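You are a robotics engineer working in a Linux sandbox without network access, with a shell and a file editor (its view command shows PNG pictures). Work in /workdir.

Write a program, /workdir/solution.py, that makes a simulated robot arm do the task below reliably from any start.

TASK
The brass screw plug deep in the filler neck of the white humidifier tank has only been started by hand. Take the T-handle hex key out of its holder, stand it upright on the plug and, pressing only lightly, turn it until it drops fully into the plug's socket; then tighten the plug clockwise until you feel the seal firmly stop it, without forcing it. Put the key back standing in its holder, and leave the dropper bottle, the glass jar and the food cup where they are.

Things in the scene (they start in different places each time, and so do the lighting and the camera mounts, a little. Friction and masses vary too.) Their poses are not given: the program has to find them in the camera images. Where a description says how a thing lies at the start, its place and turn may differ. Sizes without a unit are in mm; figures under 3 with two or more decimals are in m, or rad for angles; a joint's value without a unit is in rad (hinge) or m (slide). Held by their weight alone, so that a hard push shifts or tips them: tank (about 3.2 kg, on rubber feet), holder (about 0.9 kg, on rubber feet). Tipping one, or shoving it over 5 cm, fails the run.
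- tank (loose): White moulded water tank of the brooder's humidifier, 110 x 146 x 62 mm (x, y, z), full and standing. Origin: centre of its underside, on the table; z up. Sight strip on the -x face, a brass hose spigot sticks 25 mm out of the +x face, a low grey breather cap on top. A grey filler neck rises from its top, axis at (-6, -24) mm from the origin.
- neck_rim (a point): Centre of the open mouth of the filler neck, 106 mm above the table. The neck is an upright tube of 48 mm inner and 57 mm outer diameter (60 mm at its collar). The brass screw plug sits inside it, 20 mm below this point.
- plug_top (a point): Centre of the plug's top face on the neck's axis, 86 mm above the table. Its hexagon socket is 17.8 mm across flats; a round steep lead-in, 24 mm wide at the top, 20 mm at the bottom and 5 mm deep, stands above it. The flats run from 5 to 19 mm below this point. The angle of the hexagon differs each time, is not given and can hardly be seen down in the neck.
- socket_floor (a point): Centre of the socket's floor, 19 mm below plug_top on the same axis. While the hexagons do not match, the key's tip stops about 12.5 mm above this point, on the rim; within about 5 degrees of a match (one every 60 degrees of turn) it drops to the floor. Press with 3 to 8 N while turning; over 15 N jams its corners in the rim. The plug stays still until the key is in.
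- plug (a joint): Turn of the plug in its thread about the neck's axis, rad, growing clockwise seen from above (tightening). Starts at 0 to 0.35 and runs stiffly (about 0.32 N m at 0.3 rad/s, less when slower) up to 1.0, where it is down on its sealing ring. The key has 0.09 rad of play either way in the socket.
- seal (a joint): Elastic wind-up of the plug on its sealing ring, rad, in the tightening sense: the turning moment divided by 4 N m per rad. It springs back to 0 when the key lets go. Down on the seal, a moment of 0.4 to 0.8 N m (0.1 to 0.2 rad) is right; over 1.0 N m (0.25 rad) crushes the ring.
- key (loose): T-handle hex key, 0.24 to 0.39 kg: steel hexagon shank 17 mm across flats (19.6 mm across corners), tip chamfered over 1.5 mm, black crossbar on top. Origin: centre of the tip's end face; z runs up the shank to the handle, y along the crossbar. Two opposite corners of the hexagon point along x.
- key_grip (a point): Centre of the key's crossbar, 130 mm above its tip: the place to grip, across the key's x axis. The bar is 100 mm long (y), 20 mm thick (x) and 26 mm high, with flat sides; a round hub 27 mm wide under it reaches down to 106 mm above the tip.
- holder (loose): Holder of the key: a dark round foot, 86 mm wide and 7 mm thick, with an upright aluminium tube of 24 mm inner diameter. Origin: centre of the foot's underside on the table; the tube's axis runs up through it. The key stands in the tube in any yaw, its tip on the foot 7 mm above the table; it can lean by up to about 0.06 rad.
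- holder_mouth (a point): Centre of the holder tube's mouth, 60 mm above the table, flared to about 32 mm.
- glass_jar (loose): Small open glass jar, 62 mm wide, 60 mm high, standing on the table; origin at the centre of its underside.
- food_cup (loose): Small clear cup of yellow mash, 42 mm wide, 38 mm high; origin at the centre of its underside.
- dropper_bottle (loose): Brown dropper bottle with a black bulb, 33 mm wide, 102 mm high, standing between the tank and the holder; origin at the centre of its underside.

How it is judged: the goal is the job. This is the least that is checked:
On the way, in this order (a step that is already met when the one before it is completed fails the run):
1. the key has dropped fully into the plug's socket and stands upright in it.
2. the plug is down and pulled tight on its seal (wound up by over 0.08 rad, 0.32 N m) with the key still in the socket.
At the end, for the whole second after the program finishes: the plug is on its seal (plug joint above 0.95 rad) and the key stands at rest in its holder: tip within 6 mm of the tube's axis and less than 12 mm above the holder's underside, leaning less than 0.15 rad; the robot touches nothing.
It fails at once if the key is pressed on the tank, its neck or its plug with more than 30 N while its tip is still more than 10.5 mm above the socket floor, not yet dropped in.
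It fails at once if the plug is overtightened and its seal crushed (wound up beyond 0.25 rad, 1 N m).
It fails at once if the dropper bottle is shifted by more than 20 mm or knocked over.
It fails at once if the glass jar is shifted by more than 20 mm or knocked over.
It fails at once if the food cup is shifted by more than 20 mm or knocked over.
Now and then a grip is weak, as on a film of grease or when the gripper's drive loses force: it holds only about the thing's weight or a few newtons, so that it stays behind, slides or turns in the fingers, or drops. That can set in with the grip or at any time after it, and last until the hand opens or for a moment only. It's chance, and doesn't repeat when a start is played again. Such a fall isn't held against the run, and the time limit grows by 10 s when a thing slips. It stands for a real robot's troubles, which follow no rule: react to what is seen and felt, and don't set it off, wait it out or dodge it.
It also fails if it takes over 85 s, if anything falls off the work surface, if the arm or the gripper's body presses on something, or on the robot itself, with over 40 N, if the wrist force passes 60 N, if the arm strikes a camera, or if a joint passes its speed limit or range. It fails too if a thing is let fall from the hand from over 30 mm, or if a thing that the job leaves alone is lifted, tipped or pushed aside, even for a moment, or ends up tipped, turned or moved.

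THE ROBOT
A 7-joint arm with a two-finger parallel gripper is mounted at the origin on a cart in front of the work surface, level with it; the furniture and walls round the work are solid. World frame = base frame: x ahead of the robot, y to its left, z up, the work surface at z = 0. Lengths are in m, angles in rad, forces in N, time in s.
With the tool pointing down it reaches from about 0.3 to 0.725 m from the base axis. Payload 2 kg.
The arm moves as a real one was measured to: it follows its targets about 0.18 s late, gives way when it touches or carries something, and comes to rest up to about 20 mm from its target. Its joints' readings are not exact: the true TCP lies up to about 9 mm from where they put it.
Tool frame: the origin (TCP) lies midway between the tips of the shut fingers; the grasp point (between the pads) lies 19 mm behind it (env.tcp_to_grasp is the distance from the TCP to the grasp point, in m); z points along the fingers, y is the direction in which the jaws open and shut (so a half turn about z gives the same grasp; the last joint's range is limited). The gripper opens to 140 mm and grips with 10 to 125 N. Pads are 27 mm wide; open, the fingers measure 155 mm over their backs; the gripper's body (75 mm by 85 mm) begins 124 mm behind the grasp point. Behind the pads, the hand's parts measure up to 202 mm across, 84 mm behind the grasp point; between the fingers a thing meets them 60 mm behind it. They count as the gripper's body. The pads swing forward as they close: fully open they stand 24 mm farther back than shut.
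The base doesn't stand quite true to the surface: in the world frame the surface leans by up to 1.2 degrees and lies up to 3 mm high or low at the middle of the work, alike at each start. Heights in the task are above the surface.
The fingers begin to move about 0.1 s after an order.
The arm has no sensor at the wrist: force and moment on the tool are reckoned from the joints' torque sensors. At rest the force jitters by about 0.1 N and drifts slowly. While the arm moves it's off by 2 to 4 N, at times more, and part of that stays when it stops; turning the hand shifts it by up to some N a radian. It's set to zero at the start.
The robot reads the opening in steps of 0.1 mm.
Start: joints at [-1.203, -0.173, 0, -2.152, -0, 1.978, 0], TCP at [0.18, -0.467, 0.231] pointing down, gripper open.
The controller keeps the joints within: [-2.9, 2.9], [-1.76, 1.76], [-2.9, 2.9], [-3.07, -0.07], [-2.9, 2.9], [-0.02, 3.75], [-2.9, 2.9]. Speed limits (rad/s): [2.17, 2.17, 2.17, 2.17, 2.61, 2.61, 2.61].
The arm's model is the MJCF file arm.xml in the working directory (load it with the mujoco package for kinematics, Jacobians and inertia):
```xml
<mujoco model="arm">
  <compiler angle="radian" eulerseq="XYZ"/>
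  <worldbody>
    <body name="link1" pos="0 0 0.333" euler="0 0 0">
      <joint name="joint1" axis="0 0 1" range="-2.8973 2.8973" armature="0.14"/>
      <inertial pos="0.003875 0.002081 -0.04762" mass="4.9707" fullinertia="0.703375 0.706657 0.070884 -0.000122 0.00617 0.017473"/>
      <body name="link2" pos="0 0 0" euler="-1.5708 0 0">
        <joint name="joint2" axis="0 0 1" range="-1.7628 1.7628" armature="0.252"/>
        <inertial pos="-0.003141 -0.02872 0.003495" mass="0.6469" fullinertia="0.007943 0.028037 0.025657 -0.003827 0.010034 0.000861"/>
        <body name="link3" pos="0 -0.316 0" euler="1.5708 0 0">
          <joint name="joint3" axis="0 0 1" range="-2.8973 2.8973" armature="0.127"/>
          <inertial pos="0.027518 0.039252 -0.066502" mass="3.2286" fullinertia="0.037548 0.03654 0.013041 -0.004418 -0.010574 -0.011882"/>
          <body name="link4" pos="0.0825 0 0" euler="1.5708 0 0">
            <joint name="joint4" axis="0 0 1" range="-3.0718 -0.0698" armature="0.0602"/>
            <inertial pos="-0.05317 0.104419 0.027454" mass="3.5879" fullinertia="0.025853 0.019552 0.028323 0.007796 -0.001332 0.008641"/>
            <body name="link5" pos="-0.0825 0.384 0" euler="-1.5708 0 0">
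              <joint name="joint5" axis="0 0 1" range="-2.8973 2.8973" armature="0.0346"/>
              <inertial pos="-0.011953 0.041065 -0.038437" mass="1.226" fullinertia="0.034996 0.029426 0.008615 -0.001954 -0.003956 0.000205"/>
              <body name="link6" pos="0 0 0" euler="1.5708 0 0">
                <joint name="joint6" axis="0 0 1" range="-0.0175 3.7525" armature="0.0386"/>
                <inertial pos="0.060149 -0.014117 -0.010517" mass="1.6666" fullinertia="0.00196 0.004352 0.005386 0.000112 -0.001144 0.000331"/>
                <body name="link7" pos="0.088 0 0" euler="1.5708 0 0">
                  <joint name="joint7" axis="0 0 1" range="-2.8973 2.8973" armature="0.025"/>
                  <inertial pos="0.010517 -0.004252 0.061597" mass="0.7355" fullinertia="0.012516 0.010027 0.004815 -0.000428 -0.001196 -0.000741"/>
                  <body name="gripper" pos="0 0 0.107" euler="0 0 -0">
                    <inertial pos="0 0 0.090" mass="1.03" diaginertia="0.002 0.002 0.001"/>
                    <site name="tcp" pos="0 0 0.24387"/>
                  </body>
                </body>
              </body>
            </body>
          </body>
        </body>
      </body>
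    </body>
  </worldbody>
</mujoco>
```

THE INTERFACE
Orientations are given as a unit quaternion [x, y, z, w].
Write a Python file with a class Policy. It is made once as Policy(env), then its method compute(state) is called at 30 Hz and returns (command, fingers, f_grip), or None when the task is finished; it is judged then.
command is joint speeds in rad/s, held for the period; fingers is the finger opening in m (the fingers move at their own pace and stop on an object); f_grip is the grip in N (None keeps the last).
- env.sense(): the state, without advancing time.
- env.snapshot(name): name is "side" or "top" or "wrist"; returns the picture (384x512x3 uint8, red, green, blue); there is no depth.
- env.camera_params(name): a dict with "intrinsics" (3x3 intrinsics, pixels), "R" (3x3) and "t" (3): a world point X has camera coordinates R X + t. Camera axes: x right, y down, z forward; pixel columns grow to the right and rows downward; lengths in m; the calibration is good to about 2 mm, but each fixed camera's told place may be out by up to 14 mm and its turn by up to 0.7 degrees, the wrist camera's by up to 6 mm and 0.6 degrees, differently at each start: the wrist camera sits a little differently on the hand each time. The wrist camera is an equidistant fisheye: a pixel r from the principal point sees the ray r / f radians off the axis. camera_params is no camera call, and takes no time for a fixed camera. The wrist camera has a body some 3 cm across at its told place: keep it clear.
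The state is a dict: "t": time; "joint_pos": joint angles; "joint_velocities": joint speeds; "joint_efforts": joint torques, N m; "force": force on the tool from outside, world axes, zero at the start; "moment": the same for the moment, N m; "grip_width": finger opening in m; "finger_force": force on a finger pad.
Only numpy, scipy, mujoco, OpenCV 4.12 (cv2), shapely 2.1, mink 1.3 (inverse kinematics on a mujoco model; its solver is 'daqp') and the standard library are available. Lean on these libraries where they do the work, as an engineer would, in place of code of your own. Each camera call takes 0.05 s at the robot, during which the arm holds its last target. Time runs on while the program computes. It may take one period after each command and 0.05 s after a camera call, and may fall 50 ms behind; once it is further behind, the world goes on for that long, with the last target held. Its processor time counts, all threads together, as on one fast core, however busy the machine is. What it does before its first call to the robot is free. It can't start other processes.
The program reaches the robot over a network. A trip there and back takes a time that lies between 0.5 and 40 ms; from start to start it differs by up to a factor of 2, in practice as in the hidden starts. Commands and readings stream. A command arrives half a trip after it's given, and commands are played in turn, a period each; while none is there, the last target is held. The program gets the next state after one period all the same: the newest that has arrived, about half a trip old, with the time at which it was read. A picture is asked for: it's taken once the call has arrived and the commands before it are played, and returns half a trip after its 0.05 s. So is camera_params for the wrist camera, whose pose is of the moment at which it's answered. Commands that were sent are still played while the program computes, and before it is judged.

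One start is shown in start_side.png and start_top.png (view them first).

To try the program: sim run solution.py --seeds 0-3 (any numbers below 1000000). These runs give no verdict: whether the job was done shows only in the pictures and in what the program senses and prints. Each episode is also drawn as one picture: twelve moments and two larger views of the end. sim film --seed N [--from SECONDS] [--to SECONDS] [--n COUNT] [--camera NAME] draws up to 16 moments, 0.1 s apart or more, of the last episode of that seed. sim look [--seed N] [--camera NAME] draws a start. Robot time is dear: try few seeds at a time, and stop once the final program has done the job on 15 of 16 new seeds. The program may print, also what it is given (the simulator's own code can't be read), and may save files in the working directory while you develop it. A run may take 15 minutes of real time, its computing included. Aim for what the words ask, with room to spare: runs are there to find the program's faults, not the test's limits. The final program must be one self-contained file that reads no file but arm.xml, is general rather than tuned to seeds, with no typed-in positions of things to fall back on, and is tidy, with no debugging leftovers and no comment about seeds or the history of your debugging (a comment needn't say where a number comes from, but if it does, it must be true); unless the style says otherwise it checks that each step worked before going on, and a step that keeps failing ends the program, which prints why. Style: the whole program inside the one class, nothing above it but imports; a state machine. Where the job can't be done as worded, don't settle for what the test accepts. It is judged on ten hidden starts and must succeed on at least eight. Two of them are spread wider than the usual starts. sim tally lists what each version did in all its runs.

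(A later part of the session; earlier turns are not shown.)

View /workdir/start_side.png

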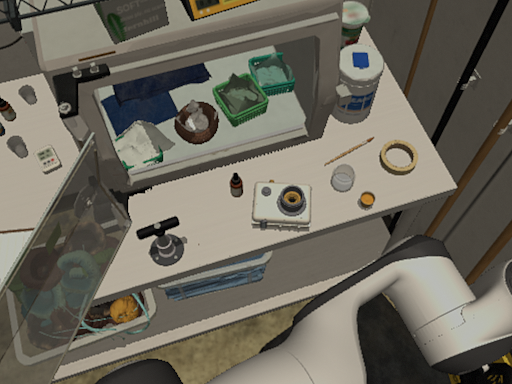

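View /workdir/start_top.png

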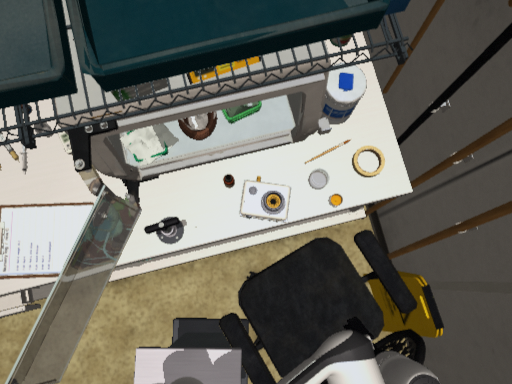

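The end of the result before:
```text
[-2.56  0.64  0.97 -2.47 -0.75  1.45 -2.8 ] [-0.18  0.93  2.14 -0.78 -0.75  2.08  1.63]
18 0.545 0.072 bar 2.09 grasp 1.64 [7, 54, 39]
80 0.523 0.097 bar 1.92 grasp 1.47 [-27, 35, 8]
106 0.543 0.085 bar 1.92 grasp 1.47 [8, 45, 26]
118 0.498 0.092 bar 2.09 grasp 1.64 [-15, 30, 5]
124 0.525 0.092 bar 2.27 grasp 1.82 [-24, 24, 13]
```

```bash
cd /workdir && wc -l solution.py && sed -n 1,420p solution.py
```

```bash
cd /workdir && sed -n 420,900p solution.py
```

```bash
cd /workdir && sed -n 900,1400p solution.py; cat t7.py; cat mkdev.py; cat summ.py; sim tally
```

```text
801 solution.py
"""Tighten the humidifier tank's screw plug with the T-handle hex key, then put the key back."""
from collections import Counter, deque

import cv2
import mink
import mujoco
import numpy as np
from scipy.ndimage import gaussian_filter1d
from scipy.optimize import least_squares
from scipy.spatial.transform import Rotation


class Policy:
    """State machine: each state is a generator that yields once per period and returns the next state.

    locate > survey_plug > survey_key > grasp > lift > carry > seat > tighten > withdraw > carry_back > insert > release
    A weak or lost grip leads to regrip, and from there back to grasp.

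    Three discs serve as landmarks: the plug's brass face, the holder's foot and the bright dot on top of
    the key's crossbar. Yaw is the heading of the tool's x axis, along which the crossbar lies.
    """

    DT = 1 / 30
    MAX_TRIES = 5

    # The things (m).
    PLUG_HEIGHT, NECK_DEPTH, FOOT_HEIGHT, TUBE_DEPTH = 0.086, 0.020, 0.007, 0.053
    HEXAGON_DEPTH, FLOOR_DEPTH = 0.0065, 0.019  # of the key's tip below the plug's top
    KEY_LENGTH, TUBE_PLAY, KEY_WEIGHT = 0.143, 0.0024, 3.0
    RADIUS = {"plug": 0.0215, "dot": 0.0074, "foot": 0.0427}  # as they appear to the wrist camera

    # The arm. READY has the elbow swung to the right, which keeps the forearm off the brooder's open door;
    # ARCH bends the way there so that the hand keeps its height.
    START = np.array([-1.203, -0.173, 0.0, -2.152, 0.0, 1.978, 0.0])
    READY = np.array([-1.696, 0.744, 1.567, -1.725, -0.75, 1.687, -0.523])
    ARCH = np.array([0.0, -0.04, 0.2, 0.2, 0.15, 0.04, 0.0])
    EDGE_ON_YAWS = (1.1, 1.4)
    LEAN = np.array([-0.033, -0.023, 0.0])  # away from the brooder and its door hinge, which the wrist must pass
    OPEN_TIPS_Z, OPEN_TIPS_GAP = -0.024, 0.142  # the wide-open fingertips, as they appear to the wrist camera
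    MAX_SPEED = 0.85 * np.array([2.17] * 4 + [2.61] * 3)
    # Springs, dampers and friction that reproduce how the arm follows its targets.
    JOINT_STIFFNESS = np.diag([40.0, 30, 50, 25, 35, 25, 10])
    JOINT_DAMPING = np.diag([4.0, 6, 5, 5, 3, 2, 1])
    HAND_STIFFNESS = np.diag([400.0] * 3 + [15.0] * 3)
    HAND_DAMPING = np.diag([37.0] * 3 + [2.0] * 3)
    FRICTION = np.array([0.7, 1.15, 0.6, 0.85, 0.6, 0.82, 0.43])
    GRAVITY_SHORTFALL = 0.04

    # The job.
    OPENING, GRIP_FORCE = 0.050, 100.0
    GRIP_DEPTH = 0.0165  # fingertips below the top of the crossbar, short of the hub
    CARRY_HEIGHT = 0.119  # of the key's tip: over the neck and the bottle
    PRESS, TURN_SPEED = 5.0, 0.2
    THREAD_MOMENT, SEAL_MOMENT = 0.33, 0.49  # N m: more than the thread alone takes; firmly on the seal
    TWIST_STIFFNESS, KEY_PLAY = 1.55, 0.09  # N m per rad of seal, socket and hand together; rad

    def __init__(self, env):
        self.env = env
        self.model = mujoco.MjModel.from_xml_path("arm.xml")
        self.data = mujoco.MjData(self.model)
        self.ik = mink.Configuration(self.model)
        self.hand_task = mink.FrameTask("tcp", "site", 1.0, 1.0)
        self.elbow_task = mink.PostureTask(self.model, [0, 0, 0, 0, 0.05, 0, 0])
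        self.elbow_task.set_target(self.READY)

        self.q_ref = self.START
        self.refs = deque([self.START] * 5, maxlen=5)
        self.targets = deque([self.START] * 4, maxlen=4)
        self.wrist_torques = deque(maxlen=3)
        self.slide, self.trim = np.zeros(7), np.zeros(7)
        self.soft, self.pressing, self.lift_force, self.idle_torque = False, 0.0, 0.0, 0.0
        self.fingers = 0.140
        self.up = np.array([0.0, 0.0, 1.0])
        self.aim_at(self.READY)

        self.lens, self.mount_error, self.mount_shift = None, np.zeros(6), 0.0
        self.points, self.sightings = {}, []
        self.dock = "foot"  # landmark at which the key stands while the hand is open
        self.holding = self.tight = False
        self.grip_depth = self.GRIP_DEPTH
        self.bar_yaw = self.socket_yaw = self.sound_grip = self.dot_in_hand = None
        self.tip_in_hand = np.array([0.0, 0.0, self.KEY_LENGTH - self.GRIP_DEPTH])
        self.tries, self.setbacks = Counter(), []
        self.enter("locate")

    def compute(self, state):
        self.read(state)
        if self.holding and self.width < 0.006:
            self.enter("regrip")
        elif self.lag > 0.012 + 0.03 * np.linalg.norm(self.tip_jacobian @ self.q_speed) and self.state != "blocked":
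            self.enter("blocked")
        while self.state != "done":
            try:
                next(self.steps)
            except StopIteration as end:
                self.enter(end.value)
            else:
                return self.servo(), self.fingers, self.GRIP_FORCE
        return None

    def enter(self, name):
        self.tries[name] += 1
        if self.tries[name] > self.MAX_TRIES:
            name = self.give_up(f"'{name}' has been tried {self.MAX_TRIES} times")
        self.state = name
        if name != "done":
            self.steps = getattr(self, "state_" + name)()

    def give_up(self, why):
        print(f"Stopped in state '{self.state}': {why}.")
        return "done"

    # ------------------------------------------------------------------ states

    def state_locate(self):
        """Find plug and key from above, then correct the fixed camera's error with a first close look."""
        if not self.find_from_above():
            return "locate"
        if self.q_ref is self.START:
            for u in self.ramp(2.0):
                self.q_ref = self.START + u * (self.READY - self.START) + 4 * u * (1 - u) * self.ARCH
                yield
        rough = self.points["plug"]
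        for turn, stand_off in ((1.0, 0.06), (0.6, 0.05), (1.4, 0.04)):
            yaw = self.bearing("plug") + turn
            yield from self.move(rough + 0.13 * self.up - stand_off * self.heading(yaw), yaw, speed=0.25)
            view = yield from self.look()
            centre = self.find_disc(view, "plug", rough, 0.06)
            if centre is not None:
                self.mount_error[2] = self.mount_shift = self.camera_shift_along_fingers(view)
                eye = self.camera(view)[0]
                shift = eye + (centre - eye) * (rough - eye)[2] / (centre - eye)[2] - rough
                self.points = {name: point + shift for name, point in self.points.items()}
                self.fingers = 0.8 * self.OPENING
                return "survey_plug"
        return self.give_up("the wrist camera does not find the plug")

    def state_survey_plug(self):
        """See the plug at three turns of the hand: this fixes the plug and the camera's true mount."""
        votes = []
        for turn in (0.25, 1.15, 2.05):
            yield from self.move(self.points["plug"] + 0.118 * self.up, self.bearing("plug") + turn)
            view = yield from self.look()
            if self.sight(view, "plug", 0.02):
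                self.adjust()
                votes.append(self.hexagon_vote(view))
        if len(votes) < 2:
            return "survey_plug"
        self.socket_yaw = float(np.angle(np.sum(votes))) / 6

        self.soft = True
        yield from self.turn(0.06)
        torques = []
        for _ in range(12):
            yield from self.turn(self.TURN_SPEED * self.DT)
            torques.append(self.moment)
        self.idle_torque += np.mean(torques)
        self.stiffen()
        return "survey_key"

    def state_survey_key(self):
        """See key and holder across and along the crossbar. The standing key shows the surface's normal."""
        across = -1.1 if self.bar_yaw > self.bearing("dot") + 1.1 else 1.1
        self.fingers, seen = self.OPENING, 0
        for turn, height in ((across, 0.05), (0.0, 0.04)):
            yaw = self.clear_yaw("dot", self.bar_yaw + turn)
            yield from self.move(self.points["dot"] + height * self.leaning(), yaw, axis=self.leaning())
            view = yield from self.look()
            if self.sight(view, "dot", 0.035):
                self.adjust()
                self.points.setdefault("foot", self.points["dot"] - self.KEY_LENGTH * self.up)
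                seen += self.sight(view, "foot", 0.015)
                self.adjust()
                self.bar_yaw = self.bar_direction(view, self.bar_yaw)
        if seen < (2 if self.tries["survey_key"] == 1 else 1):
            return "survey_key"
        normal = self.unit(self.points["dot"] - self.points["foot"])
        if normal[2] > np.cos(0.04):
            self.up = normal
        return "grasp"

    def state_grasp(self):
        """Grip the crossbar with the last joint's axis on the key's axis."""
        (tip, axis), yaw = self.key_line(), self.bar_yaw
        dot = tip + self.KEY_LENGTH * axis
        if self.dock == "foot":  # the key turns freely in its holder, so the closing pads can square it
            yaw = np.clip(self.clear_yaw("foot", yaw), yaw - 0.45, yaw + 0.45)
        yield from self.move(dot + 0.012 * axis, yaw, axis=self.leaning())
        trim = self.trim.copy()
        yield from self.move(dot - self.grip_depth * axis, yaw, speed=0.03, axis=axis, give=0.008)
        yield from self.settle(tolerance=0.001)
        self.fingers = 0.0
        yield from self.wait(0.45)
        self.stiffen(trim)
        if self.pinch > 1.5 * self.GRIP_FORCE or self.width > 0.0215:  # the fingertips are on the hub
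            self.grip_depth -= 0.002
            return "regrip"
        if self.pinch < 0.6 * self.GRIP_FORCE or self.width < 0.010:
            return "regrip"
        self.holding, self.sound_grip = True, (self.width, self.pinch)
        self.dot_in_hand = self.hand_R.T @ (dot - self.hand_p)
        self.tip_in_hand = self.hand_R.T @ (tip - self.hand_p) * [1, 0, 1]
        if self.measure_slip(first=True) is None:
            return "regrip"
        if self.dock == "foot":
            return "lift"
        return "withdraw" if self.tight else "seat"

    def state_lift(self):
        """Draw the key out of the holder, and leave only if it has not moved in the fingers."""
        self.lift_force = self.KEY_WEIGHT
        for point in (self.tip() + 0.025 * self.up, self.above("foot")):
            arrived = yield from self.move_tip(point, self.yaw, speed=0.08, axis=self.leaning(), watch=True)
            if not (arrived and (yield from self.key_follows())):
                print("The key slips as it is lifted; letting it down again.")
                yield from self.settle()
                self.measure_slip()
                return "insert"
        return "carry"

    def state_carry(self):
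        """Bring the key over the neck, turned a little short of where the hexagons should match."""
        yaw = self.nearest(self.socket_yaw + 0.25, self.bearing("plug") + 1.95, np.pi / 3)
        yield from self.move_tip(self.above("plug"), yaw, speed=0.17)
        yield from self.settle()
        self.measure_slip()
        return "seat"

    def state_seat(self):
        """Stand the key on the plug and turn it under a light press until it drops to the socket's floor."""
        match, landings = self.nearest(self.socket_yaw, self.yaw - 0.1, np.pi / 3), 0
        for attempt, offset in enumerate(self.search_offsets(0.004)):
            spot, yaw = self.points["plug"] + offset, match + 0.25 if attempt else self.yaw
            if attempt:
                yield from self.rise(self.depth("plug") + 0.005)
            if self.depth("plug") < -0.002:
                yield from self.move_tip(spot - self.depth("plug") * self.up, yaw)
                yield from self.move_tip(spot - 0.003 * self.up, yaw, speed=0.025, give=0.005)
            yield from self.press(self.PRESS)
            self.measure_slip()
            if self.depth("plug") > 0.4 * self.HEXAGON_DEPTH:
                if (yield from self.turn_until_dropped(match)):
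                    self.points["plug"] += (self.FLOOR_DEPTH - self.depth("plug")) * self.up
                    return "regrip" if self.tight else "tighten"
                landings += 1
                if landings == 2:
                    break
        self.setbacks.append("the key does not drop into the socket")
        yield from self.rise(self.depth("plug") + self.NECK_DEPTH + 0.012)
        return "carry_back"

    def state_tighten(self):
        """Turn clockwise until the seal's moment is felt, then take the load off the key."""
        start, peak, wind_up, self.pressing = self.yaw, 0.0, 0.0, self.PRESS - 1
        while peak < self.SEAL_MOMENT and start - self.yaw < 1.8:
            yield from self.turn(self.TURN_SPEED * self.DT)
            if self.grip_changed():
                return "regrip"
            if start - self.yaw < 0.05:
                continue
            peak = max(peak, self.moment)
            if self.moment > self.THREAD_MOMENT:
                wind_up += self.TURN_SPEED * self.DT
            if peak > self.THREAD_MOMENT + 0.04 and self.moment < peak - 0.005:  # the key begins to ride over
                break
        yield from self.turn(0.0, duration=0.4)
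        self.tight = peak > self.THREAD_MOMENT + 0.04 and wind_up > 0.05  # a seal gives, an obstacle does not
        if not self.tight:
            self.setbacks.append("the seal is not felt")
        print(f"{'The plug is on its seal' if self.tight else 'No seal felt'}: {peak:.2f} N m.")
        yield from self.turn(-peak / self.TWIST_STIFFNESS - self.KEY_PLAY, duration=1.0)
        yield from self.turn(0.0, duration=0.15)
        self.socket_yaw = self.yaw
        return "withdraw"

    def state_withdraw(self):
        """Draw the key out of the socket, shaking it free if it binds; leave only if it stays put in the fingers."""
        for wiggle in (0.06, -0.12, 0.18, -0.24):
            if (yield from self.rise(0.020, speed=0.02, watch=True)) or self.grip_changed():
                break
            yield from self.press(self.KEY_WEIGHT)
            yield from self.turn(wiggle, duration=0.4)
        else:
            return self.give_up("the key is stuck in the socket")
        if (yield from self.key_follows()):
            arrived = yield from self.move_tip(self.above("plug"), self.yaw, speed=0.05, watch=True)
            if arrived and (yield from self.key_follows()):
                return "carry_back"
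        print("The key slips as it is drawn out; letting it down again.")
        yield from self.settle()
        return "seat"

    def state_carry_back(self):
        yaw = self.clear_yaw("foot", max(self.yaw, self.bearing("foot") + 0.7))
        yield from self.move_tip(self.above("foot"), yaw, speed=0.17, axis=self.leaning())
        self.measure_slip()
        return "insert"

    def state_insert(self):
        """Let the key down into the holder until it stands on the foot."""
        yaw = self.yaw
        for offset in self.search_offsets(0.007):
            spot = self.points["foot"] + offset
            for height, axis in ((self.TUBE_DEPTH + 0.010, self.leaning()), (0.025, self.leaning()), (0.0, self.up)):
                if self.depth("foot") < -height:
                    if not (yield from self.move_tip(spot + height * self.up, yaw, speed=0.06, axis=axis, give=0.007)):
                        break
            yield from self.press(4.0)
            self.measure_slip()
            if self.depth("foot") > -0.007:
                return "release"
            yield from self.rise(self.depth("foot") + self.TUBE_DEPTH + 0.012)
        return self.give_up("the key does not go into its holder")

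    def state_release(self):
        """Let go, stand clear and see that the key stands; take it again if the job is not done yet."""
        if not (yield from self.let_go_and_find_key()):
            return self.give_up("the key has fallen and stands neither in its holder nor on the plug")
        if self.dock == "foot" and self.tight:
            print("Done: the key stands in its holder.")
            return "done"
        if self.dock == "foot" and len(self.setbacks) > 1:
            return self.give_up(self.setbacks[-1])
        return "grasp"

    def state_regrip(self):
        print("The grip is not sound; taking the key anew.")
        return (yield from self.state_release())

    def state_blocked(self):
        self.stiffen()
        yield from self.wait(0.2)
        return self.give_up("something is in the arm's way")

    # ------------------------------------------------------------------ handling the key

    def turn_until_dropped(self, match):
        """Rock the key across the expected match, then across a whole sixth of a turn. True when it is fully in."""
        rim = rest = self.depth("plug")
        for end in match + np.array([-0.1, 0.1, -0.1, 0.55, -0.55]):
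            while abs(self.yaw - end) > 0.01 and rest < self.HEXAGON_DEPTH + 0.005:
                sense = np.sign(self.yaw - end)
                yield from self.turn(sense * self.TURN_SPEED * self.DT)
                if self.depth("plug") > rest + 0.002:
                    yield from self.press(self.PRESS)
                    self.measure_slip()
                    rim, rest = rest, self.depth("plug")
                elif sense > 0 and self.moment > 0.25:  # a corner has caught
                    break
            if rest < self.HEXAGON_DEPTH + 0.005 and (self.measure_slip() or 0.0) > 0.002:  # it sank in the fingers
                rim, rest = rest, self.depth("plug")
        if rest < self.HEXAGON_DEPTH + 0.005:
            return False
        if rest - rim > self.FLOOR_DEPTH - self.HEXAGON_DEPTH - 0.001:
            return True
        # The whole drop was not felt in one go: rock the key until it sinks no farther.
        for _ in range(3):
            for wiggle in (-0.08, 0.08):
                yield from self.turn(wiggle)
                yield from self.press(self.PRESS + 1)
            self.measure_slip()
            sunk, rest = self.depth("plug") - rest, self.depth("plug")
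            if sunk < 0.0004:
                break
        return rest > self.FLOOR_DEPTH - 0.0045

    def let_go_and_find_key(self):
        """Open the hand, rise, and look for the key standing in the holder or on the plug, whichever is nearer."""
        if self.soft:
            self.stiffen()
        self.holding, self.lift_force, self.fingers = False, 0.0, self.OPENING
        yield from self.wait(0.35)
        self.dock = min(("foot", "plug"), key=lambda name: np.linalg.norm((self.points[name] - self.hand_p)[:2]))
        sunk = (self.FLOOR_DEPTH + self.HEXAGON_DEPTH) / 2 if self.dock == "plug" else 0.0
        expected, yaw = self.points[self.dock] + (self.KEY_LENGTH - sunk) * self.up, self.yaw
        for turn in (0.0, 0.4 if yaw < self.bearing(self.dock) + 1.2 else -0.4):
            yield from self.move(expected + 0.035 * self.leaning(), yaw + turn, speed=0.07, axis=self.leaning())
            view = yield from self.look()
            dot = self.find_disc(view, "dot", expected, 0.025)
            if dot is not None and abs(self.up @ (dot - expected)) < 0.016:
                self.points["dot"] = dot
                self.bar_yaw = self.bar_direction(view, yaw)
                return True
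        return False

    def key_line(self):
        """Tip and axis of the standing key once the pads have righted it; a lean along the crossbar remains."""
        top = self.points["dot"] - self.points[self.dock]
        aside = top - (self.up @ top) * self.up
        out, tip_out = np.linalg.norm(aside), 0.0
        if self.dock == "foot":  # upright, unless the top is too far out for that: then it rests against the tube
            share = self.TUBE_DEPTH / self.KEY_LENGTH
            tip_out = np.clip((self.TUBE_PLAY - share * out) / (1 - share), -self.TUBE_PLAY, out)
        lean, along = aside * (1 - tip_out / max(out, 1e-9)), self.heading(self.bar_yaw)
        tip = self.points["dot"] - lean - self.KEY_LENGTH * self.up
        return tip, self.unit(self.KEY_LENGTH * self.up + (lean @ along) * along)

    def measure_slip(self, first=False):
        """See where the key sits in the fingers now. Returns how far it has moved, or None if unseen."""
        view = self.snapshot()
        dot = self.find_disc(view, "dot", view["p"] + view["R"] @ self.dot_in_hand, 0.012)
        if dot is None:
            return None
        # Range is the vague part of a sighting, and the key slides down rather than along the pads.
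        dot, ray = view["R"].T @ (dot - view["p"]), view["R"].T @ self.unit(dot - self.camera(view)[0])
        dot -= ray * ray[0] * (dot - self.dot_in_hand)[0] / (ray[0] ** 2 + 0.1)
        slip = (dot - self.dot_in_hand) * [1, 0, 1]
        if first or np.linalg.norm(slip) > 0.002:
            self.dot_in_hand = dot
            self.tip_in_hand = self.tip_in_hand + (0.0 if first else slip)
        return np.linalg.norm(slip)

    def grip_changed(self):
        width, pinch = self.sound_grip
        return abs(self.width - width) > 0.0008 or self.pinch < 0.6 * pinch

    def key_follows(self):
        yield from self.wait(0.1)
        slip = self.measure_slip()
        return (slip is None or slip < 0.003) and not self.grip_changed()
```

```text
        return (slip is None or slip < 0.003) and not self.grip_changed()

    def search_offsets(self, step):
        """Spots to try, first along the crossbar, where the pads do not centre the key."""
        along, across = self.heading(self.yaw), self.heading(self.yaw + np.pi / 2)
        return [step * (a * along + b * across) for a, b in ((0, 0), (1, 0), (-1, 0), (2, 0), (-2, 0), (0, 1), (0, -1))]

    def tip(self):
        return self.hand_p + self.hand_R @ self.tip_in_hand

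    def depth(self, name):
        """Depth of the key's tip below a landmark."""
        return self.up @ (self.points[name] - self.tip())

    def leaning(self):
        return self.unit(self.up + self.LEAN)

    def above(self, name):
        height = self.PLUG_HEIGHT if name == "plug" else self.FOOT_HEIGHT
        return self.points[name] + (self.CARRY_HEIGHT - height) * self.up

    # ------------------------------------------------------------------ motions

    def ramp(self, duration):
        u = np.linspace(0, 1, int(np.ceil(duration / self.DT)) + 1)[1:]
        return u**3 * (10 - 15 * u + 6 * u**2)

    def wait(self, duration):
        for _ in range(round(duration / self.DT)):
            yield

    def settle(self, tolerance=0.003):
        yield from self.wait(0.17)
        for _ in range(24):
            if self.lag < tolerance and np.abs(self.q_speed).max() < 0.01:
                return
            yield

    def move(self, point, yaw, speed=0.2, axis=None, give=np.inf, watch=False):
        """Take the TCP straight to a point. False if held back by more than give, or if a watched grip changes."""
        axis = self.up if axis is None else axis
        p0, yaw0, axis0, trim = self.goal, self.yaw, self.axis, self.trim.copy()
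        distance = np.linalg.norm(point - p0)
        for u in self.ramp(max(distance / speed, 3.5 * np.sqrt(distance), abs(yaw - yaw0) / 0.9,
                               np.linalg.norm(axis - axis0) / 0.05, 0.1)):
            self.goal, self.yaw = p0 + u * (point - p0), yaw0 + u * (yaw - yaw0)
            self.axis = self.unit(axis0 + u * (axis - axis0))
            self.q_ref = self.solve_ik(self.goal)
            yield
            if self.lag > give:
                self.stiffen(trim)
                return False
            if watch and self.grip_changed():
                return False
        return True

    def move_tip(self, point, yaw, axis=None, **options):
        axis = self.up if axis is None else axis
        return (yield from self.move(point - self.orientation(yaw, axis) @ self.tip_in_hand, yaw, axis=axis, **options))

    def rise(self, height, speed=0.03, watch=False):
        """Draw the key back along its own axis."""
        if self.soft:
            self.stiffen()
        self.lift_force = self.KEY_WEIGHT
        return (yield from self.move(self.goal + height * self.axis, self.yaw, speed, self.axis, 0.008, watch))

    def comply(self):
        """One period of soft control, in which the hand finds its own height."""
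        if self.holding:  # a slack hand would slide down over the key, so it leaves the pressing to the key's weight
            wanted = self.KEY_WEIGHT - self.pressing if self.pinch > 0.3 * self.GRIP_FORCE else 0.0
            self.lift_force += np.clip(wanted - self.lift_force, -0.3, 0.3)
        self.goal = self.goal + self.up * (self.up @ (self.hand_p - self.goal))
        self.q_ref = self.solve_ik(self.goal)
        yield

    def turn(self, angle, duration=None):
        """Turn the soft hand clockwise."""
        periods = max(1, round((duration or abs(angle) / self.TURN_SPEED) / self.DT))
        for _ in range(periods):
            self.yaw -= angle / periods
            yield from self.comply()

    def press(self, force):
        """Press the key down with a force until it has come to rest."""
        if not self.soft:
            self.soft = True
            self.slide[:6] = np.clip((self.solve_ik(self.goal - 0.001 * self.up) - self.q_ref)[:6] / 0.0002, -1, 1)
        self.pressing, history = force, deque(maxlen=8)
        for _ in range(90):
            yield from self.comply()
            history.append((self.up @ self.hand_p, self.lift_force))
            if len(history) == history.maxlen and np.all(np.ptp(history, axis=0) < (0.0002, 0.01)):
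                return

    def stiffen(self, trim=None):
        """Hold the pose that the hand now has; an earlier trim undoes what has wound up against a contact."""
        self.soft, self.trim = False, self.trim if trim is None else trim
        self.aim_at(self.q)
        self.q_ref = self.solve_ik(self.goal)
        self.refs.extend([self.q_ref] * self.refs.maxlen)
        self.error, self.lag = self.q_ref - self.q, 0.0

    # ------------------------------------------------------------------ the arm

    def read(self, state):
        self.q, self.q_speed = np.array(state["joint_pos"]), np.array(state["joint_velocities"])
        self.width, self.pinch = state["grip_width"], state["finger_force"]
        self.hand_p, self.hand_R = self.hand_pose(self.q)
        hand, flange, self.tip_jacobian = self.model.body("gripper").id, np.zeros((6, 7)), np.zeros((3, 7))
        mujoco.mj_jacBody(self.model, self.data, flange[:3], flange[3:], hand)
        mujoco.mj_jac(self.model, self.data, self.tip_jacobian, None, self.tip(), hand)
        self.stiffness = self.JOINT_STIFFNESS + flange.T @ self.HAND_STIFFNESS @ flange
        self.damping = self.JOINT_DAMPING + flange.T @ self.HAND_DAMPING @ flange
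        self.gravity = self.data.qfrc_bias.copy()
        self.error = 0.8 * self.refs[2] + 0.2 * self.refs[3] - self.q
        self.lag = 0.0 if self.soft else np.linalg.norm(self.tip_jacobian @ self.error)

        # The last joint's spring measures the turning moment; the reported moment drifts as the hand turns.
        stretch = 0.8 * self.targets[2] + 0.2 * self.targets[3] - self.q
        self.wrist_torques.append((self.stiffness @ stretch - self.damping @ self.q_speed)[6])
        self.moment = np.mean(self.wrist_torques) - self.idle_torque

    def servo(self):
        """Set the arm's target so that its springs give the torques needed to follow q_ref."""
        dt, refs, error = self.DT, self.refs, self.error
        refs.appendleft(self.q_ref)
        speed, torque = (refs[0] - refs[1]) / dt, np.zeros(7)
        if self.soft:
            speed[:6] = 0.0
            if abs(speed[6]) > 0.08:
                self.slide[6] = np.sign(speed[6])
        else:
            stuck = np.exp(-(self.q_speed / 0.013) ** 2)
            self.slide += dt * (speed / 0.0001 + 15 * stuck * np.clip(error / 0.0006, -1, 1))
            self.slide = np.clip(self.slide, -1, 1)
            self.trim += dt * (2.2 * self.stiffness @ np.clip(error, -0.015, 0.015)
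                               + 0.5 * self.FRICTION * stuck * np.clip(error / 0.004, -1, 1))
            mujoco.mj_mulM(self.model, self.data, torque, (refs[0] - 2 * refs[1] + refs[2]) / dt**2)
            torque += 0.5 * self.stiffness @ error + 0.1 * self.damping @ ((refs[3] - refs[4]) / dt - self.q_speed)
        torque += self.damping @ speed + 0.83 * self.FRICTION * self.slide + self.trim
        torque += self.GRAVITY_SHORTFALL * self.gravity + self.tip_jacobian.T @ (self.lift_force * self.up)
        command = (self.q_ref + np.linalg.solve(self.stiffness, torque) - self.targets[0]) / dt
        command /= max(1.0, np.max(np.abs(command) / self.MAX_SPEED))
        self.targets.appendleft(self.targets[0] + command * dt)
        return command

    def hand_pose(self, q):
        self.data.qpos[:] = q
        mujoco.mj_forward(self.model, self.data)
        site = self.data.site("tcp")
        return site.xpos.copy(), site.xmat.reshape(3, 3).copy()

    def aim_at(self, q):
        self.goal, rotation = self.hand_pose(q)
        self.axis = -rotation[:, 2]
        self.yaw = self.nearest(np.arctan2(rotation[1, 0], rotation[0, 0]), 1.0, 2 * np.pi)

    def solve_ik(self, point):
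        rotation = mink.SO3.from_matrix(self.orientation(self.yaw, self.axis))
        self.hand_task.set_target(mink.SE3.from_rotation_and_translation(rotation, point))
        self.ik.update(self.q_ref)
        for _ in range(2):
            self.ik.integrate_inplace(mink.solve_ik(self.ik, [self.hand_task, self.elbow_task], 1.0, "daqp", 1e-7), 1.0)
        return self.ik.q.copy()

    def orientation(self, yaw, axis):
        jaws = self.unit(np.cross(self.heading(yaw), axis))
        return np.column_stack([np.cross(axis, jaws), jaws, -axis])

    def clear_yaw(self, name, yaw):
        """On the left, where the door is, keep the open hand edge-on to it."""
        return np.clip(yaw, *self.EDGE_ON_YAWS) if self.bearing(name) > 0 else yaw

    def bearing(self, name):
        return np.arctan2(self.points[name][1], self.points[name][0])

    @staticmethod
    def heading(yaw):
        return np.array([np.cos(yaw), np.sin(yaw), 0.0])

    @staticmethod
    def unit(vector):
        return vector / np.linalg.norm(vector)

    @staticmethod
    def nearest(angle, wanted, period):
        return angle + period * round((wanted - angle) / period)

    # ------------------------------------------------------------------ the fixed camera

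    def find_from_above(self):
        """Match the patterns of neck and key to plan views made from the top camera's picture."""
        camera, image, step = self.env.camera_params("top"), self.env.snapshot("top").astype(np.float32), 0.0025
        x, y = np.meshgrid(np.arange(0.2, 0.8, step), np.arange(-0.6, 0.6, step), indexing="ij")
        reachable = (np.hypot(x, y) > 0.3) & (np.hypot(x, y) < 0.78)

        def plan(height):
            rays = np.stack([x, y, np.full_like(x, height)], -1) @ camera["R"].T + camera["t"]
            pixels = (rays / rays[..., 2:] @ camera["intrinsics"].T)[..., :2].astype(np.float32)
            return cv2.remap(image, pixels, None, cv2.INTER_LINEAR, borderMode=cv2.BORDER_REPLICATE)

        def ring(values, inner, outer):
            return self.ring_mean(values, step, inner, outer)

        neck = plan(self.PLUG_HEIGHT + self.NECK_DEPTH / 2)
        neck -= 0.8 * cv2.blur(cv2.erode(neck.min(-1), np.ones((31, 31))), (9, 9))[..., None]  # glare
        light, warm = self.brightness(neck), self.warmth(neck)
        brass = ring(warm, 0.010, 0.018) - np.maximum(ring(warm, 0.025, 0.030), ring(warm, 0.034, 0.042))
        collar = ring(light, 0.035, 0.043) - ring(light, 0.023, 0.029)
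        hole = ring(light, 0.011, 0.018) - ring(light, 0, 0.006) + 0.2
        plug_score = brass.clip(0) * collar.clip(0) * hole.clip(0) * reachable
        best = np.unravel_index(plug_score.argmax(), x.shape)
        self.points["plug"] = np.array([x[best], y[best], self.PLUG_HEIGHT])

        offsets = self.grid(0.06, step)
        radius, angle = np.linalg.norm(offsets, axis=-1), np.arctan2(offsets[..., 1], offsets[..., 0])
        light, edges = self.brightness(plan(self.FOOT_HEIGHT)), []
        for middle in np.arange(8) * np.pi / 4:
            sector = np.cos(angle - middle) > 0.92
            edges.append(self.masked_mean(light, sector & (abs(radius - 0.0515) < 0.0045))
                         - self.masked_mean(light, sector & (abs(radius - 0.034) < 0.006)))
        foot = cv2.dilate(np.sort(edges, 0)[2:5].mean(0), np.ones((5, 5)))
        light, bars = self.brightness(plan(0.14)), []
        dot, yaws = ring(light, 0, 0.004), np.arange(18) * np.pi / 18
        for yaw in yaws:
            along, across = abs(radius * np.cos(angle - yaw)), abs(radius * np.sin(angle - yaw))
            arms = self.masked_mean(light, (along > 0.012) & (along < 0.047) & (across < 0.007))
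            beside = self.masked_mean(light, (across > 0.015) & (across < 0.022))
            bars.append(np.minimum(beside - arms, 2 * (dot - arms)))
        beside_neck = np.hypot(x - x[best], y - y[best]) > 0.07
        key_score = np.max(bars, 0).clip(0) * foot.clip(0) * reachable * beside_neck
        best = np.unravel_index(key_score.argmax(), x.shape)
        self.points["dot"] = np.array([x[best], y[best], self.FOOT_HEIGHT + self.KEY_LENGTH])
        self.bar_yaw = self.nearest(yaws[np.argmax(bars, 0)[best]], self.bearing("dot") + 1.45, np.pi)
        return plug_score.max() > 0.15 and key_score.max() > 0.15

    # ------------------------------------------------------------------ the wrist camera

    def look(self):
        yield from self.settle()
        return self.snapshot()

    def snapshot(self):
        image = self.env.snapshot("wrist").astype(np.float32)
        p, R = self.hand_pose(self.env.sense()["joint_pos"])
        if self.lens is None:
            told = self.env.camera_params("wrist")
            self.lens = told["intrinsics"]
            self.mount_p, self.mount_R = R.T @ (-told["R"].T @ told["t"] - p), R.T @ told["R"].T
        return {"image": image, "p": p, "R": R}

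    def camera(self, view, mount_error=None):
        error = self.mount_error if mount_error is None else mount_error
        return (view["p"] + view["R"] @ (self.mount_p + error[:3]),
                view["R"] @ Rotation.from_rotvec(error[3:]).as_matrix() @ self.mount_R)

    def project(self, camera, points):
        rays = (points - camera[0]) @ camera[1]
        off_axis = np.maximum(np.linalg.norm(rays[..., :2], axis=-1, keepdims=True), 1e-9)
        return rays[..., :2] / off_axis * np.arctan2(off_axis, rays[..., 2:]) * self.lens[0, 0] + self.lens[:2, 2]

    def sample(self, view, points):
        pixels = self.project(self.camera(view), points).astype(np.float32)
        return cv2.remap(view["image"], pixels, None, cv2.INTER_CUBIC, borderMode=cv2.BORDER_REPLICATE)

    def camera_shift_along_fingers(self, view):
        """How much nearer to the wide-open fingertips the camera sits than told, from their gap in the picture."""
        gap, outwards = 0.0, np.arange(0.062, 0.080, 0.0002)
        for side in (-1, 1):
            x, y = np.meshgrid(np.linspace(-0.006, 0.006, 7), side * outwards, indexing="ij")
            points = np.stack([x, y, np.full_like(x, self.OPEN_TIPS_Z)], -1) @ view["R"].T + view["p"]
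            slopes = gaussian_filter1d(np.sqrt(self.sample(view, points).mean(-1).clip(0)), 2, order=1, mode="nearest")
            edges = outwards[slopes.argmin(1)]
            if np.ptp(np.sort(edges)[1:-1]) > 0.001:
                return 0.0
            gap += np.median(edges)
        shift = (self.OPEN_TIPS_Z - self.mount_p[2]) * (1 - self.OPEN_TIPS_GAP / gap)
        return shift if abs(shift) < 0.009 else 0.0

    def find_disc(self, view, name, guess, search):
        """Centre of a landmark near a guess, its range taken from its size; None if it is not there."""
        radius, step = self.RADIUS[name], 0.0005 if name == "dot" else 0.001
        band = min(0.3 * radius, 0.004)
        shade = {"plug": self.warmth, "dot": self.brightness, "foot": lambda rgb: -self.brightness(rgb)}[name]
        offsets = self.grid(search + radius + band, step)
        patch = shade(self.sample(view, guess + offsets))
        inner = radius - band if name == "foot" else 0.5 * radius
        score = self.ring_mean(patch, step, inner, radius) - self.ring_mean(patch, step, radius, radius + band)
        score[np.abs(offsets).max(-1) > search] = -np.inf
        centre = guess + offsets[np.unravel_index(score.argmax(), score.shape)]

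        eye = self.camera(view)[0]
        spokes = np.array([self.heading(angle) for angle in np.arange(72) * np.pi / 36])
        if name == "plug":  # the neck hides the near edge
            spokes = spokes[spokes @ self.unit((eye - centre) * [1, 1, 0]) < 0.45]
        for reach in (band + 0.001, 0.6 * band + 0.0005):
            radii = radius + np.linspace(-reach, reach, 41)
            colours = self.sample(view, centre + spokes[:, None] * radii[:, None])
            profiles = colours.mean(-1) if name == "dot" else shade(colours)
            slopes = gaussian_filter1d(profiles, 0.0005 / (radii[1] - radii[0]), order=1, mode="nearest")
            edge = centre[:2] + spokes[:, :2] * radii[slopes.argmin(1), None]
            fit = least_squares(lambda c: np.linalg.norm(edge - c[:2], axis=1) - c[2], [*centre[:2], radius],
                                loss="cauchy", f_scale=0.0003, x_scale=0.001, max_nfev=20)
            centre[:2], radius = fit.x[:2], fit.x[2]
        support = np.mean(np.abs(fit.fun) < 0.0006)
        if support < (0.4 if name == "foot" else 0.65) or abs(radius / self.RADIUS[name] - 1) > 0.15:
            return None
        return eye + (centre - eye) * self.RADIUS[name] / radius

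    def sight(self, view, name, search):
        centre = self.find_disc(view, name, self.points[name], search)
        if centre is None:
            return False
        camera = self.camera(view)
        self.sightings.append((view, name, self.project(camera, centre), np.linalg.norm(centre - camera[0])))
        return True

    def adjust(self):
        """Fit the landmarks and the error of the camera's mount to all sightings."""
        names = sorted({name for _, name, _, _ in self.sightings})
        heights = {"plug": self.PLUG_HEIGHT, "foot": self.FOOT_HEIGHT, "dot": self.FOOT_HEIGHT + self.KEY_LENGTH}

        def residuals(x):
            points = dict(zip(names, x[6:].reshape(-1, 3)))
            terms = [x[:2] / 0.003, [(x[2] - self.mount_shift) / 0.0005], x[3:6] / 0.005,
                     [(points[name][2] - heights[name]) / 0.01 for name in names]]
            for view, name, pixel, distance in self.sightings:
                camera = self.camera(view, x[:6])
                terms += [(self.project(camera, points[name]) - pixel) / 0.25,
                          [(np.linalg.norm(points[name] - camera[0]) - distance) / 0.002]]
            return np.concatenate(terms)

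        start = np.concatenate([self.mount_error] + [self.points[name] for name in names])
        fit = least_squares(residuals, start, x_scale=0.001, ftol=1e-4, max_nfev=8)
        self.mount_error = fit.x[:6]
        self.points.update(zip(names, fit.x[6:].reshape(-1, 3).copy()))

    def hexagon_vote(self, view):
        """Complex number whose angle is six times the heading of the socket's flats."""
        offsets = self.grid(0.015, 0.0004)
        patch = self.warmth(self.sample(view, self.points["plug"] - 0.012 * self.up + offsets))
        along_x, along_y = np.gradient(cv2.GaussianBlur(patch, (0, 0), 1.5))
        gradient = (along_x + 1j * along_y)[np.linalg.norm(offsets, axis=-1) < 0.012]
        return np.average(np.exp(6j * np.angle(gradient)), weights=np.abs(gradient) ** 2)

    def bar_direction(self, view, guess):
        """Heading of the crossbar: roughly where it is darkest, exactly where its edges are sharpest."""
        def strip(yaw, along, across):
            points = along[:, None, None] * self.heading(yaw) + across[:, None] * self.heading(yaw + np.pi / 2)
            return self.brightness(self.sample(view, self.points["dot"] - 0.005 * self.up + points))

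        along = np.linspace(-0.042, 0.042, 43)
        yaws = guess + np.radians(np.arange(-90, 90, 4))
        rough = min(yaws, key=lambda yaw: strip(yaw, along, np.linspace(-0.007, 0.007, 5)).mean())
        yaws = rough + np.radians(np.arange(-14, 15))
        return max(yaws, key=lambda yaw: np.sum(np.diff(strip(yaw, along, np.linspace(-0.018, 0.018, 73)).mean(0)) ** 2))

    # ------------------------------------------------------------------ picture helpers

    @staticmethod
    def brightness(rgb):
        return np.log(np.maximum(rgb.mean(-1), 0) + 8)

    @staticmethod
    def warmth(rgb):
        rgb = np.maximum(rgb, 0) + 8
        return np.log(rgb[..., 0] / rgb[..., 2])

    @staticmethod
    def grid(half, step):
        axis = np.arange(-round(half / step), round(half / step) + 1) * step
        x, y = np.meshgrid(axis, axis, indexing="ij")
        return np.stack([x, y, np.zeros_like(x)], -1)

    @staticmethod
    def masked_mean(image, mask):
        return cv2.filter2D(image, -1, (mask / mask.sum()).astype(np.float32))

    def ring_mean(self, image, step, inner, outer):
        radius = np.linalg.norm(self.grid(outer, step), axis=-1)
        return self.masked_mean(image, (radius >= inner) & (radius <= outer))
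```

```text
from solution import *
import shapely
from shapely import affinity as af
np.set_printoptions(precision=2,suppress=True,linewidth=170)
p=Policy(None);p.up=p.unit(np.array([0,.025,1]));lo=np.full(7,9.);hi=-lo;worst=0
for r in (.45,.55,.65,.73,.75):
  for b in (-.7,-.3,.25):
    for z in (.125,.26):
      for dy in (-1.0,3.02):
        p.q_ref=p.READY.copy();p.q_ref[6]=.5-dy;p.yaw=b+dy;p.axis=p.leaning();P=np.array([r*np.cos(b),r*np.sin(b),z])
        for _ in range(25):p.q_ref=p.solve_ik(P)
        e=np.linalg.norm(p.hand_pose(p.q_ref)[0]-P);lo=np.minimum(lo,p.q_ref);hi=np.maximum(hi,p.q_ref)
        if e>.001:print('miss',r,b,z,dy,e)
print(lo,hi)
o=np.load('dist.npy');door=shapely.LineString([(.565,.148),(.1,.342)])
handle=af.rotate(shapely.box(0,-.027,.088,.027),-45,origin=(0,0));fing=shapely.box(-.02,-.077,.02,.077)
def clr(shape,xy,yaw):
    g=af.translate(af.rotate(shape,yaw,origin=(0,0),use_radians=True),*xy);d=g.distance(door)
    if d==0:d=min((np.array(c)-[.565,.148])@[-.385,-.923] for c in g.intersection(door.buffer(.06,cap_style='flat')).exterior.coords)
    return round(d*1e3)
for s,_,_,nx,ny,kx,ky,by in o:
    if ky>0.03:
        y=np.clip(np.clip(by,1.1,1.4),by-.45,by+.45);c=[clr(handle,(kx,ky),y),clr(fing,(kx,ky),y),clr(handle,(kx,ky),1.1)]
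        if min(c)<12:print(int(s),round(kx,3),round(ky,3),'bar %.2f grasp %.2f'%(by,y),c)
import sys
extra=open(sys.argv[1]).read() if len(sys.argv)>1 else ''
open('dev.py','w').write(open('solution.py').read()+'''
import pickle,time,os
Base=Policy
np.set_printoptions(precision=4,suppress=True,linewidth=170)
class Policy(Base):
    def __init__(s,env):
        s.log=[];s.marks=[];s.views=[];s.time=0;s.notes=[];super().__init__(env)
    def enter(s,n,*a):
        s.marks.append((s.time,n));super().enter(n,*a)
    def snapshot(s):
        v=super().snapshot();s.views.append(dict(v,image=v['image'].astype(np.uint8),t=s.time,state=s.state));return v
    def find_disc(s,*a,**k):
        r=super().find_disc(*a,**k);s.notes.append((round(s.time,1),getattr(s,'last_fit',a[1]),r));return r
    def hexagon_vote(s,v):
        r=super().hexagon_vote(v);s.notes.append(('hex',round(abs(r),2),round(np.angle(r)/6,3)));return r
    def measure_slip(s,**k):
        r=super().measure_slip(**k);s.notes.append(('slip',r,s.dot_in_hand.copy(),s.tip_in_hand.copy()));return r
    def compute(s,st):
        s.time=st['t']
        try: r=super().compute(st)
        except Exception:
            import traceback;traceback.print_exc(file=__import__('sys').stdout);r=None
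        tip=s.hand_p+s.hand_R@getattr(s,'tip_in_hand',np.array([0,0,.123]))
        s.log.append(dict(st,tip=tip,p=s.hand_p,R=s.hand_R,goal=s.goal if s.goal is not None else s.hand_p,yaw=s.yaw,m=s.moment,lf=s.lift_force,soft=s.soft,trim=s.trim.copy(),qt=s.targets[0],qr=s.q_ref,slide=s.slide.copy(),up=s.up.copy(),lag=getattr(s,'lag',0),state=s.state))
        if r is None:
            fn=f'/workdir/d/r{int(time.time()*10)%10**6}_{os.getpid()}.pkl'
            A={k:v for k,v in s.__dict__.items() if isinstance(v,(float,int,np.ndarray,dict,list,str,tuple)) and k!='sightings'}
            A['sightings']=[(dict(p=v['p'],R=v['R']),*o) for v,*o in s.sightings]
            pickle.dump(A,open(fn,'wb'));print(fn,[(round(t,1),n) for t,n in s.marks]);print(s.points,s.mount_error,s.up,s.mount_shift)
        return r
'''+extra)
import sys,pickle,numpy as np
np.set_printoptions(precision=1,suppress=True,linewidth=190)
for f in sys.argv[1:]:
    A=pickle.load(open(f,'rb'));l=A['log'];P=A['points'];up=A['up'];S=lambda n:[x for x in l if x.get('state')==n]
    o=f"{f[2:9]} T={l[-1]['t']:.0f} up={up[:2]*1e3} mnt={A['mount_error'][:3]*1e3}"
    d=lambda x,n:1e3*up@(P[n]-x['tip'])
    s,t,r=S('seat'),S('tighten'),S('release')
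    if t:
        D=np.array([d(x,'plug') for x in s]);k=np.argmax(D>D[-1]-10);Y=np.arctan2(s[k]['R'][1,0],s[k]['R'][0,0])
        m=np.array([x['m'] for x in t]);kk=m.argmax();Fz=np.array([x['force'][2] for x in s])
        e=lambda x:(x['tip']-P['plug'])[:2]*1e3
        o+=f" rim={D[max(k-12,0)]:.1f} floor={D[-1]:.1f} hexerr={(Y-A['socket_yaw']+.52)%1.047-.52:.2f} xy={e(t[0])}{e(t[kk])} run={np.median(m[30:kk]):.2f} peak={m.max():.3f} slope={(m[kk]-m[kk-6])/.04:.2f} turn={t[0]['yaw']-t[kk]['yaw']:.2f} press={Fz[max(k-22,0):k-8].mean()-Fz[:20].mean():.1f} pinch={t[0]['finger_force']:.0f}"
        sl=[n for n in A['notes'] if n[0]=='slip'];o+=f" first={sl[0][2]*1e3} tipz={sl[0][3][2]*1e3:.1f} maxslip={max(n[1] or 99 for n in sl[1:])*1e3:.1f}"
    if r:o+=f" foot={d(r[0],'foot'):.1f}"
    o+=f" maxlag={max(x['lag'] for x in l[150:] or l)*1e3:.1f}";print(o)
version 1, probe0.py: 2 runs, on seeds 0-1; peak wrist force 0 N, highest fall 0 mm, largest shift of a thing to be left alone 0 mm
version 2, probe1.py: 1 runs, on seeds 1; peak wrist force 1 N, highest fall 0 mm, largest shift of a thing to be left alone 0 mm
version 3, dev.py: 1 runs, on seeds 3; peak wrist force 6 N, highest fall 0 mm, largest shift of a thing to be left alone 0 mm
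version 4, dev.py: 3 runs, on seeds 0-1,3; peak wrist force 16 N, highest fall 0 mm, largest shift of a thing to be left alone 0 mm
version 5, dev.py: 1 runs, on seeds 1; peak wrist force 6 N, highest fall 0 mm, largest shift of a thing to be left alone 0 mm
version 6, dev.py: 5 runs, on seeds 1-2,4,14-15; peak wrist force 9 N, highest fall 0 mm, largest shift of a thing to be left alone 0 mm
version 7, dev.py: 1 runs, on seeds 23; peak wrist force 32 N, highest fall 0 mm, largest shift of a thing to be left alone 0 mm
version 8, dev.py: 4 runs, on seeds 87,149,175,190; peak wrist force 17 N, highest fall 0 mm, largest shift of a thing to be left alone 0 mm
version 9, dev.py: 3 runs, on seeds 53,87,166; peak wrist force 19 N, highest fall 0 mm, largest shift of a thing to be left alone 0 mm
version 10, dev1.py: 1 runs, on seeds 28; peak wrist force 4 N, highest fall 751 mm, largest shift of a thing to be left alone 0 mm
version 11, dev2.py: 1 runs, on seeds 18; peak wrist force 7 N, highest fall 0 mm, largest shift of a thing to be left alone 0 mm
version 12, dev1.py: 1 runs, on seeds 28; peak wrist force 7 N, highest fall 0 mm, largest shift of a thing to be left alone 0 mm
The program as it stands hasn't run.
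```

```bash
cd /workdir && cat > t8.py <<'E'
import numpy as np,shapely
from shapely import affinity as af
np.set_printoptions(precision=2,suppress=True,linewidth=170)
o=np.load('dist.npy');door=shapely.LineString([(.565,.148),(.1,.342)])
handle=af.rotate(shapely.box(0,-.027,.088,.027),-45,origin=(0,0));fing=shapely.box(-.02,-.077,.02,.077)
def clr(shape,xy,yaw):
    g=af.translate(af.rotate(shape,yaw,origin=(0,0),use_radians=True),*xy);d=g.distance(door)
    if d==0:d=min((np.array(c)-[.565,.148])@[-.385,-.923] for c in g.intersection(door.buffer(.06,cap_style='flat')).exterior.coords)
    return round(d*1e3)
print(np.percentile(o[:,7],[0,1,5,25,50,75,95,99,100]), (o[:,6]>0).mean(), np.percentile(o[:,6],[0,5,50,95,100]))
for s,_,_,nx,ny,kx,ky,by in o[np.argsort(-o[:,6])]:
    if ky>0.0: print(int(s),round(kx,3),round(ky,3),'bar %.2f'%by,[clr(handle,(kx,ky),y) for y in (.9,1.1,1.2,1.4)],[clr(fing,(kx,ky),y) for y in (.9,1.1,1.2,1.4)])
E
python t8.py; python -c "
import pickle,glob,os
f=max(glob.glob('d/r*.pkl'),key=os.path.getmtime);A=pickle.load(open(f,'rb'));print(A['mount_p'],A['mount_R'])"
```

```text
[-0.7   0.7   0.87  1.22  1.57  1.92  2.09  2.27  2.44] 0.255 [-0.35 -0.31 -0.11  0.07  0.1 ]
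80 0.523 0.097 bar 1.92 [18, 8, 2, -19] [23, 37, 42, 37]
124 0.525 0.092 bar 2.27 [24, 13, 8, -9] [26, 41, 46, 41]
118 0.498 0.092 bar 2.09 [20, 5, -5, -12] [37, 51, 56, 46]
87 0.598 0.09 bar 1.05 [43, 40, 40, 39] [1, 15, 22, 32]
63 0.59 0.087 bar 1.05 [40, 39, 38, 37] [6, 20, 27, 35]
106 0.543 0.085 bar 1.92 [33, 26, 22, 11] [27, 41, 47, 46]
142 0.513 0.085 bar 1.05 [30, 17, 10, -11] [38, 53, 58, 51]
141 0.563 0.082 bar 0.87 [38, 35, 32, 25] [21, 36, 42, 45]
14 0.573 0.077 bar 1.92 [44, 42, 41, 35] [22, 36, 43, 48]
175 0.583 0.077 bar 1.92 [46, 45, 45, 41] [18, 33, 39, 46]
98 0.583 0.072 bar 1.05 [51, 50, 49, 45] [23, 37, 44, 51]
18 0.545 0.072 bar 2.09 [46, 39, 34, 23] [37, 52, 58, 58]
77 0.59 0.072 bar 0.87 [53, 53, 52, 49] [20, 34, 41, 50]
53 0.613 0.067 bar 1.75 [70, 67, 67, 66] [17, 30, 38, 51]
158 0.603 0.065 bar 1.92 [66, 64, 64, 62] [22, 36, 44, 55]
174 0.56 0.065 bar 1.22 [55, 50, 47, 38] [38, 53, 59, 63]
188 0.543 0.06 bar 1.57 [58, 50, 44, 32] [50, 64, 70, 71]
61 0.53 0.06 bar 1.92 [56, 46, 39, 25] [54, 69, 75, 73]
54 0.568 0.057 bar 0.87 [63, 60, 57, 48] [42, 57, 63, 69]
162 0.53 0.055 bar 1.05 [61, 51, 44, 29] [59, 74, 79, 78]
64 0.558 0.047 bar 1.92 [72, 66, 62, 51] [55, 70, 76, 80]
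1 0.6 0.045 bar 1.40 [83, 82, 81, 77] [42, 56, 63, 76]
191 0.615 0.042 bar 1.92 [92, 90, 90, 88] [42, 54, 61, 75]
13 0.555 0.042 bar 0.70 [77, 70, 66, 53] [61, 75, 82, 86]
28 0.53 0.04 bar 1.75 [76, 65, 58, 41] [73, 87, 93, 92]
159 0.56 0.04 bar 1.40 [80, 74, 70, 58] [61, 76, 82, 87]
130 0.578 0.04 bar 1.75 [82, 80, 77, 68] [55, 69, 76, 84]
110 0.515 0.037 bar 1.22 [77, 63, 54, 38] [81, 95, 101, 97]
152 0.573 0.037 bar 1.75 [84, 80, 77, 68] [59, 73, 80, 88]
193 0.585 0.032 bar 1.05 [90, 89, 87, 79] [59, 73, 80, 90]
88 0.543 0.032 bar 1.57 [85, 76, 70, 54] [75, 90, 96, 98]
60 0.518 0.032 bar 1.92 [82, 68, 60, 44] [85, 99, 105, 102]
94 0.553 0.03 bar 2.27 [89, 81, 76, 62] [74, 88, 95, 98]
79 0.54 0.03 bar 1.05 [87, 77, 71, 55] [78, 93, 99, 101]
132 0.565 0.027 bar 1.57 [93, 88, 83, 71] [71, 85, 92, 99]
134 0.538 0.025 bar 1.05 [92, 81, 75, 58] [84, 98, 105, 106]
51 0.57 0.022 bar 1.40 [98, 94, 90, 78] [74, 88, 95, 103]
157 0.61 0.022 bar 1.57 [107, 106, 106, 101] [62, 74, 81, 96]
85 0.568 0.022 bar 1.22 [98, 93, 89, 77] [75, 89, 96, 103]
109 0.593 0.022 bar 1.75 [102, 101, 99, 91] [65, 79, 87, 99]
19 0.585 0.022 bar 1.57 [100, 99, 96, 87] [68, 82, 90, 100]
148 0.568 0.02 bar 2.09 [100, 95, 91, 79] [77, 91, 98, 106]
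78 0.59 0.02 bar 1.75 [104, 102, 100, 92] [68, 83, 90, 102]
12 0.56 0.015 bar 0.87 [105, 98, 93, 79] [84, 99, 106, 112]
66 0.593 0.012 bar 1.05 [111, 110, 108, 100] [75, 89, 96, 109]
55 0.595 0.005 bar 1.22 [119, 118, 116, 107] [81, 95, 102, 116]
101 0.58 0.005 bar 1.40 [117, 114, 110, 98] [86, 100, 108, 118]
3 0.548 0.002 bar 1.22 [116, 106, 99, 82] [101, 115, 122, 126]
59 0.518 0.002 bar 1.40 [112, 97, 88, 73] [112, 127, 133, 131]
5 0.538 0.002 bar 1.22 [114, 103, 95, 78] [105, 119, 126, 128]
95 0.535 0.002 bar 1.40 [114, 102, 94, 77] [106, 120, 126, 128]
[-0.07154964  0.00895938 -0.22403465] [[ 2.93836755e-05  9.77702045e-01  2.09996929e-01]
 [-9.99999716e-01 -1.29340707e-04  7.42107714e-04]
 [ 7.52721381e-04 -2.09996891e-01  9.77701764e-01]]
```

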